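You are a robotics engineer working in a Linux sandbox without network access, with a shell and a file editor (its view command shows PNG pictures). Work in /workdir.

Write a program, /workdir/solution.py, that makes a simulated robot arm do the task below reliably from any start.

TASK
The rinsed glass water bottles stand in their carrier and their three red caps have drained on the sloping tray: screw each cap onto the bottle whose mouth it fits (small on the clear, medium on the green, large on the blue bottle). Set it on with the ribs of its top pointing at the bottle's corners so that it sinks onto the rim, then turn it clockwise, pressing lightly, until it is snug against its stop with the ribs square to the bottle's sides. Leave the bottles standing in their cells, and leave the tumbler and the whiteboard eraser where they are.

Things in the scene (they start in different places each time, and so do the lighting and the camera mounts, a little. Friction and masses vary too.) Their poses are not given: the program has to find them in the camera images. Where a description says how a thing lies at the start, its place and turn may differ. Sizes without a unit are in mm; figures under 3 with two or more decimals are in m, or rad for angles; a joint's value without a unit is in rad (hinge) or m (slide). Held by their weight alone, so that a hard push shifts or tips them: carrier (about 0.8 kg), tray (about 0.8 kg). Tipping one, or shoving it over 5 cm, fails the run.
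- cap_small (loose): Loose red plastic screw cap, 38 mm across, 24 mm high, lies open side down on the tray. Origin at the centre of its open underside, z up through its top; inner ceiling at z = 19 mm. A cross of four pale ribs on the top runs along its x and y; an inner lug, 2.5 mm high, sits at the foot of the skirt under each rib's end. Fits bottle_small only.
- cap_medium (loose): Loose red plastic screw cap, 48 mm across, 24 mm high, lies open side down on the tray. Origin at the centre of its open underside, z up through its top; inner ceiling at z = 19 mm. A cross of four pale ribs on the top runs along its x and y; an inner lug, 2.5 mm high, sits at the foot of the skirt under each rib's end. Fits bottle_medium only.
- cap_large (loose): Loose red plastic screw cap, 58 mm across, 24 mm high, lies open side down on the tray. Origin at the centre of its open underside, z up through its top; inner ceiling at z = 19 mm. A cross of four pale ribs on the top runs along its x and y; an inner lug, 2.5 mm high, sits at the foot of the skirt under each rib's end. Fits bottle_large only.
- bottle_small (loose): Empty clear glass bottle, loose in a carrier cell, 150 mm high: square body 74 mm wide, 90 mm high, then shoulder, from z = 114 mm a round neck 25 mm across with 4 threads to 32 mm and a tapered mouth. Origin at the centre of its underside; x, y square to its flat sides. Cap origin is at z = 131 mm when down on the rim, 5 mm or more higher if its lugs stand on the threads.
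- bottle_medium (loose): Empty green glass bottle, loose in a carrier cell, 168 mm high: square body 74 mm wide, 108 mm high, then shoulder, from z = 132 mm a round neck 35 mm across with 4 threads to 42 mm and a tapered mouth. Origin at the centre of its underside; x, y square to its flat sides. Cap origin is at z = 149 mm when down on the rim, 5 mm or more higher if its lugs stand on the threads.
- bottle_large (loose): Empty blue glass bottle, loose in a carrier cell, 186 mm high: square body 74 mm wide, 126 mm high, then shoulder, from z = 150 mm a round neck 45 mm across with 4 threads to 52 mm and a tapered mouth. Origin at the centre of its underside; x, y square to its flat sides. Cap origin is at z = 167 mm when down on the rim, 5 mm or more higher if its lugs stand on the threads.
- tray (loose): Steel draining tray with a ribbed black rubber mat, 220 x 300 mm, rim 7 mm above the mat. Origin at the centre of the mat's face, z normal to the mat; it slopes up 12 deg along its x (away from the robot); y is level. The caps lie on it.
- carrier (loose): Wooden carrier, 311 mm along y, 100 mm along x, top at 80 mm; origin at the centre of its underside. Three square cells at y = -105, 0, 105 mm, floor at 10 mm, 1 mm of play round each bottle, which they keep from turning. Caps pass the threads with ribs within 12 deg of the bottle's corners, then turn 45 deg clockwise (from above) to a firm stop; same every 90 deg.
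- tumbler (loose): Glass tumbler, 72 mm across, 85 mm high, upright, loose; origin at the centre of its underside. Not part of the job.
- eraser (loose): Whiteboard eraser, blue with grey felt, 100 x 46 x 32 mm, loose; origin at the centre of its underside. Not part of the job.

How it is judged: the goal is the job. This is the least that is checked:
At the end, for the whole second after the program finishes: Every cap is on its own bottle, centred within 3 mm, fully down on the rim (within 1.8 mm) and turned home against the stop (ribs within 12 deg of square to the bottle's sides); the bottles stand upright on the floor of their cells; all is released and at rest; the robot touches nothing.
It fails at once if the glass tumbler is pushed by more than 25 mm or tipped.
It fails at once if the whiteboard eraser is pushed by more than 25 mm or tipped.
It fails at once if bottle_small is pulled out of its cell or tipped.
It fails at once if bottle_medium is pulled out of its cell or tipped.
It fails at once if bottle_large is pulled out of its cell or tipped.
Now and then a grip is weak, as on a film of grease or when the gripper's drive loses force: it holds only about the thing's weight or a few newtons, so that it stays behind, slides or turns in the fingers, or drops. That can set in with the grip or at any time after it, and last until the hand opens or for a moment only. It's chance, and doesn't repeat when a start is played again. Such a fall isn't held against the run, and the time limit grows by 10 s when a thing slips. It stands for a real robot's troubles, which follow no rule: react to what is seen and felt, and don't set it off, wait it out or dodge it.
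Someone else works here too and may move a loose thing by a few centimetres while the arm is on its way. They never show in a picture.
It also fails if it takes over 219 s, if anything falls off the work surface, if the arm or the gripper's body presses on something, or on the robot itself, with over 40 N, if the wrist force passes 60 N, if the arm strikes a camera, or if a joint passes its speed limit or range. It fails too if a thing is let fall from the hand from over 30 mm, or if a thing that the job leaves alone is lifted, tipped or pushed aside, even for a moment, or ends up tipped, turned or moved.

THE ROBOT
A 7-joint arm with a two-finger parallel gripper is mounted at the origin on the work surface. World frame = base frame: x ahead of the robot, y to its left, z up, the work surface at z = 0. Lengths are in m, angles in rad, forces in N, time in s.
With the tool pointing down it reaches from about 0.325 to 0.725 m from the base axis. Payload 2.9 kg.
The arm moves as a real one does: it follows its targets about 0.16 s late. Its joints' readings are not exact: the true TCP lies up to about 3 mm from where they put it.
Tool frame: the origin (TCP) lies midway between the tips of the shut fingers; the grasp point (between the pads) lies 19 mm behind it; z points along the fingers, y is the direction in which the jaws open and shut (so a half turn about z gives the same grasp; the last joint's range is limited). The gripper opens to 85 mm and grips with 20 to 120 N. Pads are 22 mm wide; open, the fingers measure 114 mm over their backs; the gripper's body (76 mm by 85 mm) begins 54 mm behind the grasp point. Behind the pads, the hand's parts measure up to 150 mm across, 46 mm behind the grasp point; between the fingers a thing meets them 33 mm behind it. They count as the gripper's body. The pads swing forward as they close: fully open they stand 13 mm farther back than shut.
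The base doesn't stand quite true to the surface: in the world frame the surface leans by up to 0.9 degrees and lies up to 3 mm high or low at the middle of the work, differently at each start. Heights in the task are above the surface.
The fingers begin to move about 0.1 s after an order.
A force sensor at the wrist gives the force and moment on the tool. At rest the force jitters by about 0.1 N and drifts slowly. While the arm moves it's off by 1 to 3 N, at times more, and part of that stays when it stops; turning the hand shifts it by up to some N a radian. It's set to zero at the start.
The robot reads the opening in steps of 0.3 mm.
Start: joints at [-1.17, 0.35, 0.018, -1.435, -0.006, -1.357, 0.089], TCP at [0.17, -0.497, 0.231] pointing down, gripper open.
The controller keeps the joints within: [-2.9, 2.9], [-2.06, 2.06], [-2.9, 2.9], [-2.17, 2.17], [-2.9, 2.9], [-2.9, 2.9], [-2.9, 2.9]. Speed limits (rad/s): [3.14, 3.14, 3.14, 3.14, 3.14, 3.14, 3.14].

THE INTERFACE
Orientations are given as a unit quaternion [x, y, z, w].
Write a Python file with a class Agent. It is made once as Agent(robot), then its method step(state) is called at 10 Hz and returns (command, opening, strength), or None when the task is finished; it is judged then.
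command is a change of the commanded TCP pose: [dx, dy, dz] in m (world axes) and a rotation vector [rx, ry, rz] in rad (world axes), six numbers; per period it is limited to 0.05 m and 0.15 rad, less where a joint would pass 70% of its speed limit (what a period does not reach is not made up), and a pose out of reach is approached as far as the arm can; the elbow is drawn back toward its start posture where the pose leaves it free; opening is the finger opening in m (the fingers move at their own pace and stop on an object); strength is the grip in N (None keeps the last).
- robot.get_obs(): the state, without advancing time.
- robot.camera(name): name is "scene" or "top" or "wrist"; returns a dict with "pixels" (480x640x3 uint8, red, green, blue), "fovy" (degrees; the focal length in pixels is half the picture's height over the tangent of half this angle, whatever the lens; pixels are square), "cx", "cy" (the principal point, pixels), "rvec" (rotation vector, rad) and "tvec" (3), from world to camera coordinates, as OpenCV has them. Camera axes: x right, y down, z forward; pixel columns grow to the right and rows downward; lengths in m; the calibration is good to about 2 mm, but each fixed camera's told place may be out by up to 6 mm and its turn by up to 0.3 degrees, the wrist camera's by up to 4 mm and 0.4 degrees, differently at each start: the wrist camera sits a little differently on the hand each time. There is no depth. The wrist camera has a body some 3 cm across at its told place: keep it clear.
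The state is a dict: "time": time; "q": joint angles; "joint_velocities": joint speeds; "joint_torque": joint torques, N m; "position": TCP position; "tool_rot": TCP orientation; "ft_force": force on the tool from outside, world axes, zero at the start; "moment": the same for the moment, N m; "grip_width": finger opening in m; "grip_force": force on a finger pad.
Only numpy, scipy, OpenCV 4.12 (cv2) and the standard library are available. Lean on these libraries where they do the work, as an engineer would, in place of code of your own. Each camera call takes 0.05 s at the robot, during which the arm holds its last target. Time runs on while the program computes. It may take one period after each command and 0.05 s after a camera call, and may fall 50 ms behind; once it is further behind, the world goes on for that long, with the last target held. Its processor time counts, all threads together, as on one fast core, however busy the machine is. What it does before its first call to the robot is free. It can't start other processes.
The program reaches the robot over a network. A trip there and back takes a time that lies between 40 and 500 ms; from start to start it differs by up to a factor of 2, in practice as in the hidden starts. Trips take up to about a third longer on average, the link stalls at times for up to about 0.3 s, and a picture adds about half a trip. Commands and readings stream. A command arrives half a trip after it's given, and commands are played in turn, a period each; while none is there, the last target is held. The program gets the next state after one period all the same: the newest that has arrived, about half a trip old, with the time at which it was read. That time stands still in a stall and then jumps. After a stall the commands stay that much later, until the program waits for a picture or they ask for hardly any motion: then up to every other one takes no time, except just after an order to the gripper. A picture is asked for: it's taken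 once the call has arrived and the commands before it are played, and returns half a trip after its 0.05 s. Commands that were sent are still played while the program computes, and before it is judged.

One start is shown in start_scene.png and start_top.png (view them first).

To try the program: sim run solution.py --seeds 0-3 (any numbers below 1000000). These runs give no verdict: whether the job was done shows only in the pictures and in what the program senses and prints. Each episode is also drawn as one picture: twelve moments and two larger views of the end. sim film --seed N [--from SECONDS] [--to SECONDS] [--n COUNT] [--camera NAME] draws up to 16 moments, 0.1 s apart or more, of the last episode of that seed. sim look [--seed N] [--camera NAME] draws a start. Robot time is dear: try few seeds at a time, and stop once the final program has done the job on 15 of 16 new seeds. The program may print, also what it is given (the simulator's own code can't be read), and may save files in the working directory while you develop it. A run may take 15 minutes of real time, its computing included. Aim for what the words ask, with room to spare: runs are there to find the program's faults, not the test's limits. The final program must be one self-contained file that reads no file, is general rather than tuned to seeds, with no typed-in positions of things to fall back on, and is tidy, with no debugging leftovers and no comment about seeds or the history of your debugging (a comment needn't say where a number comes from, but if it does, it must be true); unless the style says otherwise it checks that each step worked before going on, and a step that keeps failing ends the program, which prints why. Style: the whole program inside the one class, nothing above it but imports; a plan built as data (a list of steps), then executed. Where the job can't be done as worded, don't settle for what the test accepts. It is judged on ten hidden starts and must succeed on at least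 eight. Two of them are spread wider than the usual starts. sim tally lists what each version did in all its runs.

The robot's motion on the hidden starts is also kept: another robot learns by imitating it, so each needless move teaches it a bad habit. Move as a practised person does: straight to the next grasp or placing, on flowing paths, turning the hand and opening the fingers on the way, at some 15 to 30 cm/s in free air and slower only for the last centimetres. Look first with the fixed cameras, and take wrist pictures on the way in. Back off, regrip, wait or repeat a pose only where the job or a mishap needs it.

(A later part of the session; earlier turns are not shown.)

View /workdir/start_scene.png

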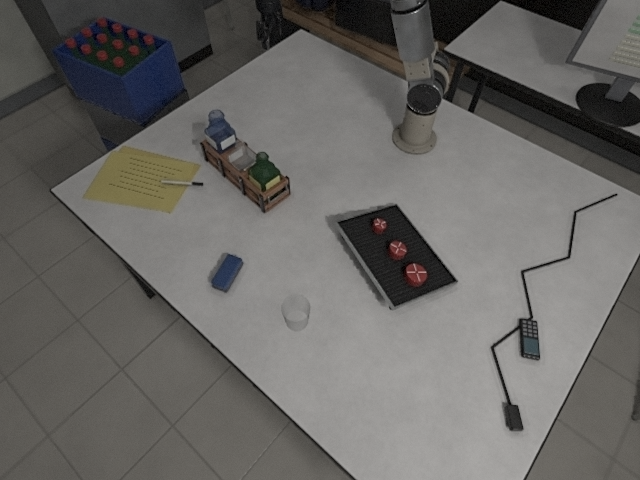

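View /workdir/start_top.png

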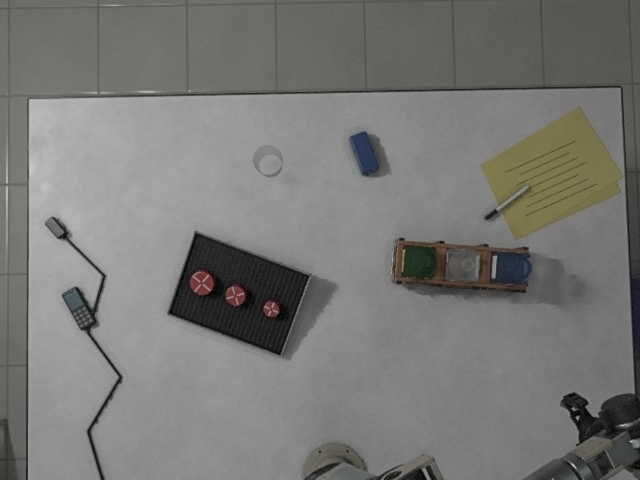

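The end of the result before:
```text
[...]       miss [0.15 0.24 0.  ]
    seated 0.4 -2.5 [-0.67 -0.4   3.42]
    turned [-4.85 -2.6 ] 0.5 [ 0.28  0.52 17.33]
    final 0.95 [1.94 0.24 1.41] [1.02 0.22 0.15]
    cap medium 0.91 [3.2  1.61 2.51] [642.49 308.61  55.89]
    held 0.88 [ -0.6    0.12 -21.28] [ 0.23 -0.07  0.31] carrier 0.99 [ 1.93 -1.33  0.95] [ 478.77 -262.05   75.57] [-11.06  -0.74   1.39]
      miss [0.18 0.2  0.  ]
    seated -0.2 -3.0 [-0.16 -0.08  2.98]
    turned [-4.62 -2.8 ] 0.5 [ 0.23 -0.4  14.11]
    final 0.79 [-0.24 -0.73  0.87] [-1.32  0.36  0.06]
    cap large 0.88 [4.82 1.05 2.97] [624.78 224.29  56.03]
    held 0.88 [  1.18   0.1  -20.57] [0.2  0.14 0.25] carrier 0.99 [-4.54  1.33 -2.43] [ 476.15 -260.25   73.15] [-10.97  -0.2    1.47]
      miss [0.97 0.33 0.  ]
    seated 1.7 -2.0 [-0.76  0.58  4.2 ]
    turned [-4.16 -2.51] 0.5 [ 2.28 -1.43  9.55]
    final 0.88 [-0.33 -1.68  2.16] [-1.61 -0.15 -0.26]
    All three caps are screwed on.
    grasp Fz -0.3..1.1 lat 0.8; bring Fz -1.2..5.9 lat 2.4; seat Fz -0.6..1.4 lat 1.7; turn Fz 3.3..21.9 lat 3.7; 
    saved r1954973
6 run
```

```bash
cd /workdir; cat > lq.py <<'E'
import pickle,sys,numpy as np
np.set_printoptions(precision=1,suppress=True,linewidth=220,floatmode='fixed')
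log=pickle.load(open('d/'+sys.argv[1]+'.pk','rb'))[0]
t0,t1=float(sys.argv[2]),float(sys.argv[3]);L=[l for l in log if t0<=l[0]['time']<=t1];sp=L[-1][5]
for st,p,q,op,ph,_ in L: print(f"{st['time']:.2f} {ph:6s}",(p-sp)*1e3,(st['position']-sp)*1e3,'F',st['ft_force'],'qd',np.round(st['joint_velocities'][:6]*1e3).astype(int),'tq',st['joint_torque'][:4], st['q'][2].round(2))
E
python3 lq.py r1943634 42 47.5; python3 lq.py r1944479 27.5 32
```

```text
42.08 bring  [ 16.2 -51.2  48.8] [   7.1 -208.7   53.4] F [-0.1  0.2 -0.4] qd [ 169  254  184  352  -89 -214] tq [  2.4 -14.6   2.2  17.8] 0.15
42.17 bring  [ 16.2 -50.5  47.8] [  10.5 -190.7   53.4] F [-0.1 -1.1 -0.6] qd [ 238  280  174  405 -151 -253] tq [  4.3 -15.1   4.2  18.0] 0.16
42.28 bring  [ 16.2 -50.5  47.6] [  12.4 -162.3   53.4] F [-1.3 -0.3 -0.1] qd [ 298  313  228  459 -100 -246] tq [  2.8 -16.4   2.4  17.7] 0.18
42.38 lower  [ 15.6 -48.6  47.2] [  13.3 -134.1   53.4] F [-0.9  0.1  1.2] qd [ 290  327  231  486 -105 -251] tq [  2.6 -17.6   2.4  17.6] 0.2
43.41 lower  [ 14.3 -44.6  46.3] [ 20.2 -57.6  48.2] F [-0.0 -1.3  0.2] qd [ -7   3   2  15  55 -47] tq [  5.1 -21.1  -1.3  17.5] 0.23
43.51 lower  [ 12.1 -37.8  44.9] [ 18.6 -55.5  48.1] F [-0.2  0.0 -0.3] qd [25  0 29  2  4  1] tq [  2.5 -20.9   1.8  17.6] 0.23
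43.60 lower  [  9.4 -29.1  43.1] [ 17.3 -53.1  48.0] F [-0.2 -0.2  0.2] qd [19 -2 25  2  1 -1] tq [  2.4 -20.8   2.4  17.6] 0.23
43.70 lower  [  6.4 -19.9  41.2] [ 16.2 -51.2  47.9] F [-0.0  0.2  0.0] qd [10 -2 20  0  1  0] tq [  2.4 -20.7   2.4  17.6] 0.23
43.81 lower  [  3.6 -11.3  38.6] [ 15.7 -50.1  47.9] F [-0.2  0.1 -0.0] qd [ 9  0 -2 -1  2 -1] tq [  2.6 -20.0   2.1  17.7] 0.24
43.91 lower  [ 1.5 -4.7 34.7] [ 15.3 -49.1  47.6] F [ 0.1 -0.1 -0.4] qd [ 31  13 -12  12  10  -1] tq [  3.1 -21.2  -1.3  17.6] 0.23
44.02 lower  [ 0.4 -1.2 29.7] [ 14.4 -46.5  47.1] F [-0.3 -0.1 -0.2] qd [ 70  27 -35  27   8   0] tq [  3.1 -20.9  -2.4  17.5] 0.23
44.11 lower  [ 0.0 -0.1 25.5] [ 13.6 -43.9  46.5] F [-0.4  0.1 -0.5] qd [103  41 -51  40   3   0] tq [  3.2 -21.0  -2.3  17.5] 0.23
44.21 lower  [ 0.0  0.0 23.5] [ 12.5 -39.0  45.2] F [ 0.2  0.2 -0.3] qd [136  59 -57  56  -1  10] tq [  3.3 -21.2  -2.3  17.5] 0.22
44.33 seat   [ 0.0  0.0 21.3] [  9.3 -29.1  43.2] F [-0.4 -0.3 -0.1] qd [166  74  -4  68   0   8] tq [  2.7 -21.5  -2.6  17.5] 0.22
44.42 seat   [ 0.0  0.0 19.1] [  5.7 -19.1  41.0] F [ 0.1 -0.3 -0.2] qd [158  77   6  63  -1  18] tq [  2.6 -21.7  -2.6  17.4] 0.22
44.50 seat   [ 0.0  0.0 16.9] [  2.9 -11.5  38.9] F [-0.0  0.1  0.8] qd [143  75  26  43   0  36] tq [  2.6 -21.8  -2.6  17.4] 0.22
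44.60 seat   [ 0.0  0.0 14.7] [-0.6 -2.5 35.2] F [-0.2  0.2 -0.1] qd [159  64 -53  -3 -10  64] tq [  2.0 -22.2  -3.0  17.2] 0.22
44.69 seat   [ 0.0  0.0 12.5] [-2.6  3.1 31.9] F [-0.5  0.4 -0.4] qd [128  47 -61   0  -1  84] tq [  2.0 -22.6  -3.0  13.2] 0.22
44.79 seat   [ 0.0  0.0 10.3] [-1.5  5.2 29.7] F [-0.1  0.2 -0.1] qd [  5  29 -79   0  -3  65] tq [  2.0 -22.7  -3.0   7.1] 0.21
44.93 seat   [0.0 0.0 8.1] [ 2.0  0.4 26.1] F [-0.2  0.4  0.1] qd [-44  14 -41 -47   0  44] tq [  2.3 -22.4  -2.9   7.7] 0.2
45.03 seat   [0.1 0.0 5.9] [ 4.7 -4.4 23.6] F [ 0.7  0.1 -0.7] qd [  37   14 -155  -49    3   40] tq [  3.3 -22.9  -2.3   7.8] 0.2
45.03 seat   [0.1 0.0 3.7] [ 4.7 -4.4 23.6] F [ 0.7  0.1 -0.7] qd [  37   14 -155  -49    3   40] tq [  3.3 -22.9  -2.3   7.8] 0.2
45.08 seat   [0.1 0.0 2.0] [ 5.5 -6.4 22.5] F [ 0.3 -0.1  0.1] qd [  35   13 -100  -41    1   49] tq [  3.8 -22.3  -2.3   7.6] 0.19
45.18 seat   [ 0.1 -0.0  1.0] [ 3.8 -4.6 20.0] F [-0.5 -0.6 -0.0] qd [ 44  15  23 -40  37  52] tq [  2.9 -22.4  -2.6   7.7] 0.19
45.33 seat   [ 0.1 -0.0  0.4] [-0.9  2.6 16.1] F [-1.1  0.1  0.0] qd [ 83  13 -50 -38   6  47] tq [  2.1 -22.6  -3.3   7.7] 0.19
45.52 seat   [ 0.1 -0.0  0.0] [-0.0  0.9 12.2] F [-0.2  0.1  1.2] qd [-48  20 -38 -36  50  51] tq [  2.4 -22.2  -3.0   7.5] 0.18
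45.60 seat   [ 0.1 -0.0 -0.2] [ 1.3 -1.7  9.9] F [-0.7  0.2 -0.1] qd [ 10  15 -36 -29  34  45] tq [  4.2 -22.5  -2.4   7.7] 0.18
45.70 seat   [ 0.1 -0.0 -0.5] [ 0.3 -0.0  7.7] F [-0.3 -0.4  0.2] qd [ 43  19 -16 -27  37  50] tq [  3.2 -22.6  -3.2   7.6] 0.17
45.80 seat   [ 0.1 -0.0 -0.7] [-0.2 -0.2  5.6] F [ 0.1 -0.2  0.2] qd [ 10  16 -47 -29  23  58] tq [  3.4 -22.3  -2.5   7.5] 0.17
45.88 seat   [ 0.1 -0.0 -1.0] [ 0.0 -0.2  4.0] F [ 0.4 -0.6  0.2] qd [ 25  14 -39 -27   8  47] tq [  3.6 -22.6  -2.4   7.6] 0.17
45.98 seat   [ 0.2 -0.1 -1.2] [-0.0 -0.3  2.7] F [ 0.7 -0.9  0.1] qd [ 60   6 -79 -20  12  38] tq [  3.7 -22.6  -2.3   7.5] 0.16
46.08 seat   [ 0.2 -0.2 -1.5] [-0.5  0.1  1.9] F [ 0.8 -1.5  0.1] qd [ 32   6  -6 -10  -7  20] tq [  4.7 -22.3  -1.9   7.4] 0.16
46.18 seat   [ 0.4 -0.4 -1.7] [-2.0  2.4  1.0] F [ 1.8 -2.2  0.2] qd [ 22   7 -10  -7 -11  16] tq [  3.3 -22.6  -2.1   7.6] 0.16
46.28 seat   [ 0.5 -0.6 -2.0] [-2.0  2.5  0.7] F [ 1.1 -2.4  1.5] qd [ 16   2 -11   0 -15   2] tq [  4.7 -22.0  -1.7   7.4] 0.15
46.43 turn   [ 0.7 -1.1  0.6] [-1.8  2.5  0.7] F [ 0.7 -3.1  3.2] qd [ 13   3 -20   3  21   2] tq [  4.6 -21.3  -1.5   7.3] 0.15
46.52 turn   [ 0.8 -1.4  0.5] [-1.8  2.6  0.6] F [ 1.0 -3.8  4.9] qd [  9   2 -21   3  22   6] tq [  5.6 -20.3  -1.0   7.2] 0.15
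46.60 turn   [ 1.0 -1.6  0.6] [-1.8  2.6  0.5] F [ 1.1 -4.5  6.6] qd [  9   1 -19   1  18   4] tq [  6.1 -19.4  -0.7   7.1] 0.15
46.70 turn   [ 1.2 -1.9  0.6] [-1.8  2.6  0.5] F [ 1.0 -4.5  7.8] qd [ 11   1 -19   2  11   4] tq [  5.9 -18.7  -0.8   7.2] 0.15
46.75 turn   [ 1.4 -2.2  0.7] [-1.8  2.6  0.5] F [ 0.9 -4.4  8.3] qd [ 10   1 -20   0  10   4] tq [  5.9 -18.5  -0.8   7.2] 0.15
46.87 turn   [ 1.6 -2.4  0.8] [-1.7  2.5  0.4] F [ 0.7 -4.2  9.7] qd [  8   1 -17   1   9   6] tq [  5.7 -17.9  -0.8   7.3] 0.14
47.02 turn   [ 1.9 -2.7  0.9] [-1.6  2.5  0.4] F [ 0.9 -3.7 10.4] qd [  8   0 -17   0  11   5] tq [  5.6 -17.5  -0.9   7.5] 0.14
47.09 turn   [ 2.1 -3.0  1.0] [-1.6  2.5  0.4] F [ 1.5 -3.2 10.0] qd [ 15   0 -27   0  21   3] tq [  5.5 -18.2  -1.1   9.3] 0.14
47.23 turn   [ 2.5 -3.2  1.1] [-1.8  2.0  0.3] F [ 2.4 -2.1  8.8] qd [ 38   4 -74   3  41   6] tq [  5.4 -17.7  -1.3  13.9] 0.13
47.27 turn   [ 2.9 -3.3  1.2] [-1.9  1.9  0.3] F [ 2.4 -1.9  9.1] qd [ 43  13 -84  20  53   1] tq [  5.4 -17.8  -1.3  13.4] 0.13
47.33 turn   [ 3.2 -3.5  1.2] [-1.8  1.9  0.3] F [ 2.2 -2.1  8.5] qd [  56   17 -101   27   64   -1] tq [  5.4 -18.0  -1.4  13.6] 0.13
47.42 turn   [ 3.5 -3.7  1.2] [-1.7  1.8  0.3] F [ 1.8 -2.0  9.0] qd [  68   22 -124   33   78   -3] tq [  5.1 -18.2  -1.5  13.7] 0.11
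27.52 bring  [-25.1  43.9  63.9] [-53.0 172.5  38.3] F [-0.6  0.0  0.4] qd [-388   -1   39  362   -1 -440] tq [ -2.5 -22.6   2.0  17.9] 0.17
27.63 bring  [-25.1  43.9  63.6] [-47.2 147.9  51.9] F [-0.4 -0.5  0.5] qd [-378   67   35  382    0 -417] tq [ -2.7 -19.2   2.0  17.3] 0.18
27.73 lower  [-24.3  42.5  63.2] [-42.1 124.5  60.8] F [-0.6 -0.5 -0.0] qd [-365  105   28  375  -44 -366] tq [ -2.5 -20.0   2.0  17.4] 0.18
28.78 lower  [-22.6  39.5  62.1] [-25.2  45.6  64.0] F [-0.1 -0.1 -0.5] qd [-6  1 -5  0 -2  0] tq [ -2.3 -22.2  -3.1  17.7] 0.18
28.79 lower  [-19.5  34.1  60.3] [-25.2  45.6  64.0] F [-0.1 -0.2 -0.6] qd [-5  2 -6  0 -1  0] tq [ -2.3 -22.2  -3.1  17.7] 0.18
28.86 lower  [-15.6  27.3  58.0] [-25.2  45.3  63.9] F [-0.2 -0.2 -0.5] qd [-1  1 -4  0  0  0] tq [ -2.3 -22.2  -3.1  17.7] 0.18
28.96 lower  [-11.4  19.8  55.4] [-25.2  45.2  63.9] F [-0.1 -0.2 -0.4] qd [ 5  0 -3  0 -1  0] tq [ -2.3 -22.2  -3.1  17.7] 0.18
29.15 lower  [-7.2 12.6 52.7] [-25.2  44.8  63.9] F [-0.1 -0.2 -0.4] qd [-3  1  0  0  0  1] tq [ -2.5 -22.1  -3.7  17.9] 0.18
29.26 lower  [-3.6  6.4 49.0] [-24.9  44.0  63.8] F [-0.2 -0.1 -0.4] qd [-10  17 -14  26  -2  -1] tq [ -2.8 -21.8  -3.3  17.6] 0.18
29.35 lower  [-1.3  2.2 43.6] [-23.9  42.4  63.4] F [-0.3 -0.1 -0.5] qd [-25  39 -13  46   1   0] tq [ -3.0 -21.7  -3.4  17.7] 0.18
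29.45 lower  [-0.2  0.4 36.5] [-21.9  39.2  62.3] F [ 0.3  0.1 -0.6] qd [-49  67 -13  71   0   0] tq [ -2.8 -22.3  -3.4  17.5] 0.18
29.53 lower  [ 0.0  0.0 29.8] [-20.7  36.0  61.2] F [ 0.1 -0.4 -0.6] qd [-43  54  -8  66   0 -15] tq [ -2.2 -22.4  -3.1  17.8] 0.18
29.63 lower  [ 0.0  0.0 25.3] [-18.2  32.8  59.9] F [-0.3 -0.0 -0.5] qd [-65  91   0 107  -1 -13] tq [ -3.6 -21.9  -3.7  17.7] 0.18
29.74 lower  [ 0.0  0.0 23.4] [-14.5  26.1  57.6] F [-0.4 -0.6 -0.5] qd [-94 119   0 138 -19 -19] tq [ -2.8 -22.6  -3.9  17.6] 0.18
29.84 seat   [-0.0  0.0 21.2] [-10.6  19.0  55.1] F [-0.4 -0.0 -0.0] qd [-96 126   0 139 -19 -14] tq [ -2.4 -23.2  -3.9  17.6] 0.18
29.94 seat   [-0.0  0.0 19.0] [-6.9 11.9 51.9] F [ 0.0 -0.1 -0.1] qd [-86 117  -9 105 -18   0] tq [ -2.0 -23.7  -3.2  17.3] 0.18
30.07 seat   [-0.0  0.0 16.8] [-4.4  4.6 46.4] F [ 0.2 -0.7 -0.2] qd [-65  87 -14   9  -3  95] tq [ -2.1 -24.0  -3.2  17.3] 0.18
30.17 seat   [-0.0  0.0 14.6] [-1.3  0.2 41.4] F [ 0.3 -0.4 -0.8] qd [-43  59 -25  -1   0 137] tq [ -2.0 -25.0  -3.3  10.1] 0.17
30.21 seat   [ 0.0  0.0 12.4] [ 0.3 -1.4 39.9] F [ 0.7 -0.5 -0.4] qd [-36  39 -29 -37   0 165] tq [ -2.1 -24.3  -3.3   7.0] 0.17
30.31 seat   [ 0.0  0.0 10.2] [ 1.1 -4.3 34.2] F [ 0.6 -0.2 -0.3] qd [ -20   34  -27 -113    0  122] tq [  1.0 -24.6  -3.3   7.8] 0.17
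30.44 seat   [0.0 0.0 8.0] [ 0.5 -5.4 27.7] F [-0.5 -0.4 -0.8] qd [ 27  13 -14 -63   0  69] tq [  2.5 -24.8  -3.2   8.0] 0.17
30.57 seat   [0.0 0.0 5.8] [ 0.4 -2.7 24.4] F [ 0.2 -0.4 -0.4] qd [ 38   9 -17 -49  22  54] tq [  2.1 -24.3  -3.4   7.7] 0.16
30.67 seat   [0.0 0.0 3.6] [ 0.4 -0.0 21.9] F [ 0.1  0.1 -0.4] qd [ 45  11 -18 -44  17  53] tq [  2.1 -24.3  -3.4   7.7] 0.16
30.78 seat   [0.0 0.0 2.0] [ 0.4  3.5 19.1] F [-0.1 -0.5 -0.1] qd [ 53  11 -17 -41  14  51] tq [  2.1 -24.3  -3.4   7.7] 0.16
30.88 seat   [0.0 0.0 1.0] [ 0.5  5.0 16.9] F [ 0.3  0.3 -0.0] qd [-17  12 -28 -40  -1  50] tq [ -0.1 -24.3  -4.4   7.8] 0.16
30.98 seat   [0.0 0.0 0.4] [ 0.3  2.6 14.7] F [-0.2 -0.4  0.0] qd [-10  13 -23 -38  11  53] tq [ -1.8 -24.3  -3.3   7.7] 0.16
31.05 seat   [0.0 0.0 0.0] [ 0.2  2.2 13.0] F [-0.2 -0.2 -0.1] qd [  1  12 -15 -39   7  55] tq [ -2.5 -24.4  -3.4   7.7] 0.16
31.12 seat   [ 0.0  0.0 -0.2] [ 0.5  1.9 11.5] F [ 0.4  0.1 -0.1] qd [ -2  10 -16 -39  12  69] tq [ -2.3 -23.9  -3.4   7.4] 0.15
31.27 seat   [ 0.0  0.0 -0.5] [0.2 1.3 7.9] F [-0.1 -0.3 -0.5] qd [  0  14 -14 -37   8  49] tq [ -2.3 -24.5  -3.5   7.7] 0.15
31.38 seat   [ 0.0  0.0 -0.7] [0.1 0.9 5.8] F [ 0.5 -0.1 -0.4] qd [  0  11 -14 -37  13  46] tq [ -2.4 -24.4  -3.4   7.7] 0.15
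31.41 seat   [ 0.0  0.0 -1.0] [0.1 0.9 5.1] F [ 0.1 -0.1 -0.3] qd [  2   9 -16 -37  12  44] tq [ -2.4 -24.5  -3.5   7.7] 0.15
31.51 seat   [ 0.0  0.0 -1.2] [-0.1 -0.2  3.2] F [-0.1  0.4 -0.4] qd [-28   7 -11 -25  28  45] tq [ -2.5 -24.5  -3.9   7.7] 0.15
31.68 seat   [ 0.0  0.1 -1.5] [ 0.3 -1.7  1.4] F [ 0.1  1.6 -0.2] qd [  1   5  -7 -12   7  21] tq [ -3.5 -24.4  -4.5   7.6] 0.15
31.74 seat   [ 0.0  0.3 -1.7] [ 0.2 -1.7  1.0] F [0.4 1.8 0.1] qd [ 1  4 -7 -8  6 10] tq [ -3.6 -24.4  -4.7   7.5] 0.15
31.83 seat   [ 0.0  0.5 -2.0] [ 0.2 -1.8  0.6] F [0.8 2.3 0.1] qd [ 1  3 -7 -5  4  7] tq [ -3.6 -24.3  -5.1   7.4] 0.15
31.92 seat   [ 0.1  0.7 -2.2] [ 0.1 -2.0  0.3] F [1.0 2.4 0.1] qd [ 0  2 -8 -5  3  3] tq [ -3.5 -24.2  -5.3   7.3] 0.15
31.99 seat   [ 0.1  0.9 -2.5] [-0.1 -2.4  0.1] F [1.1 2.5 0.1] qd [-1  3 -9 -4  1  3] tq [ -3.4 -24.2  -5.4   7.3] 0.14
```

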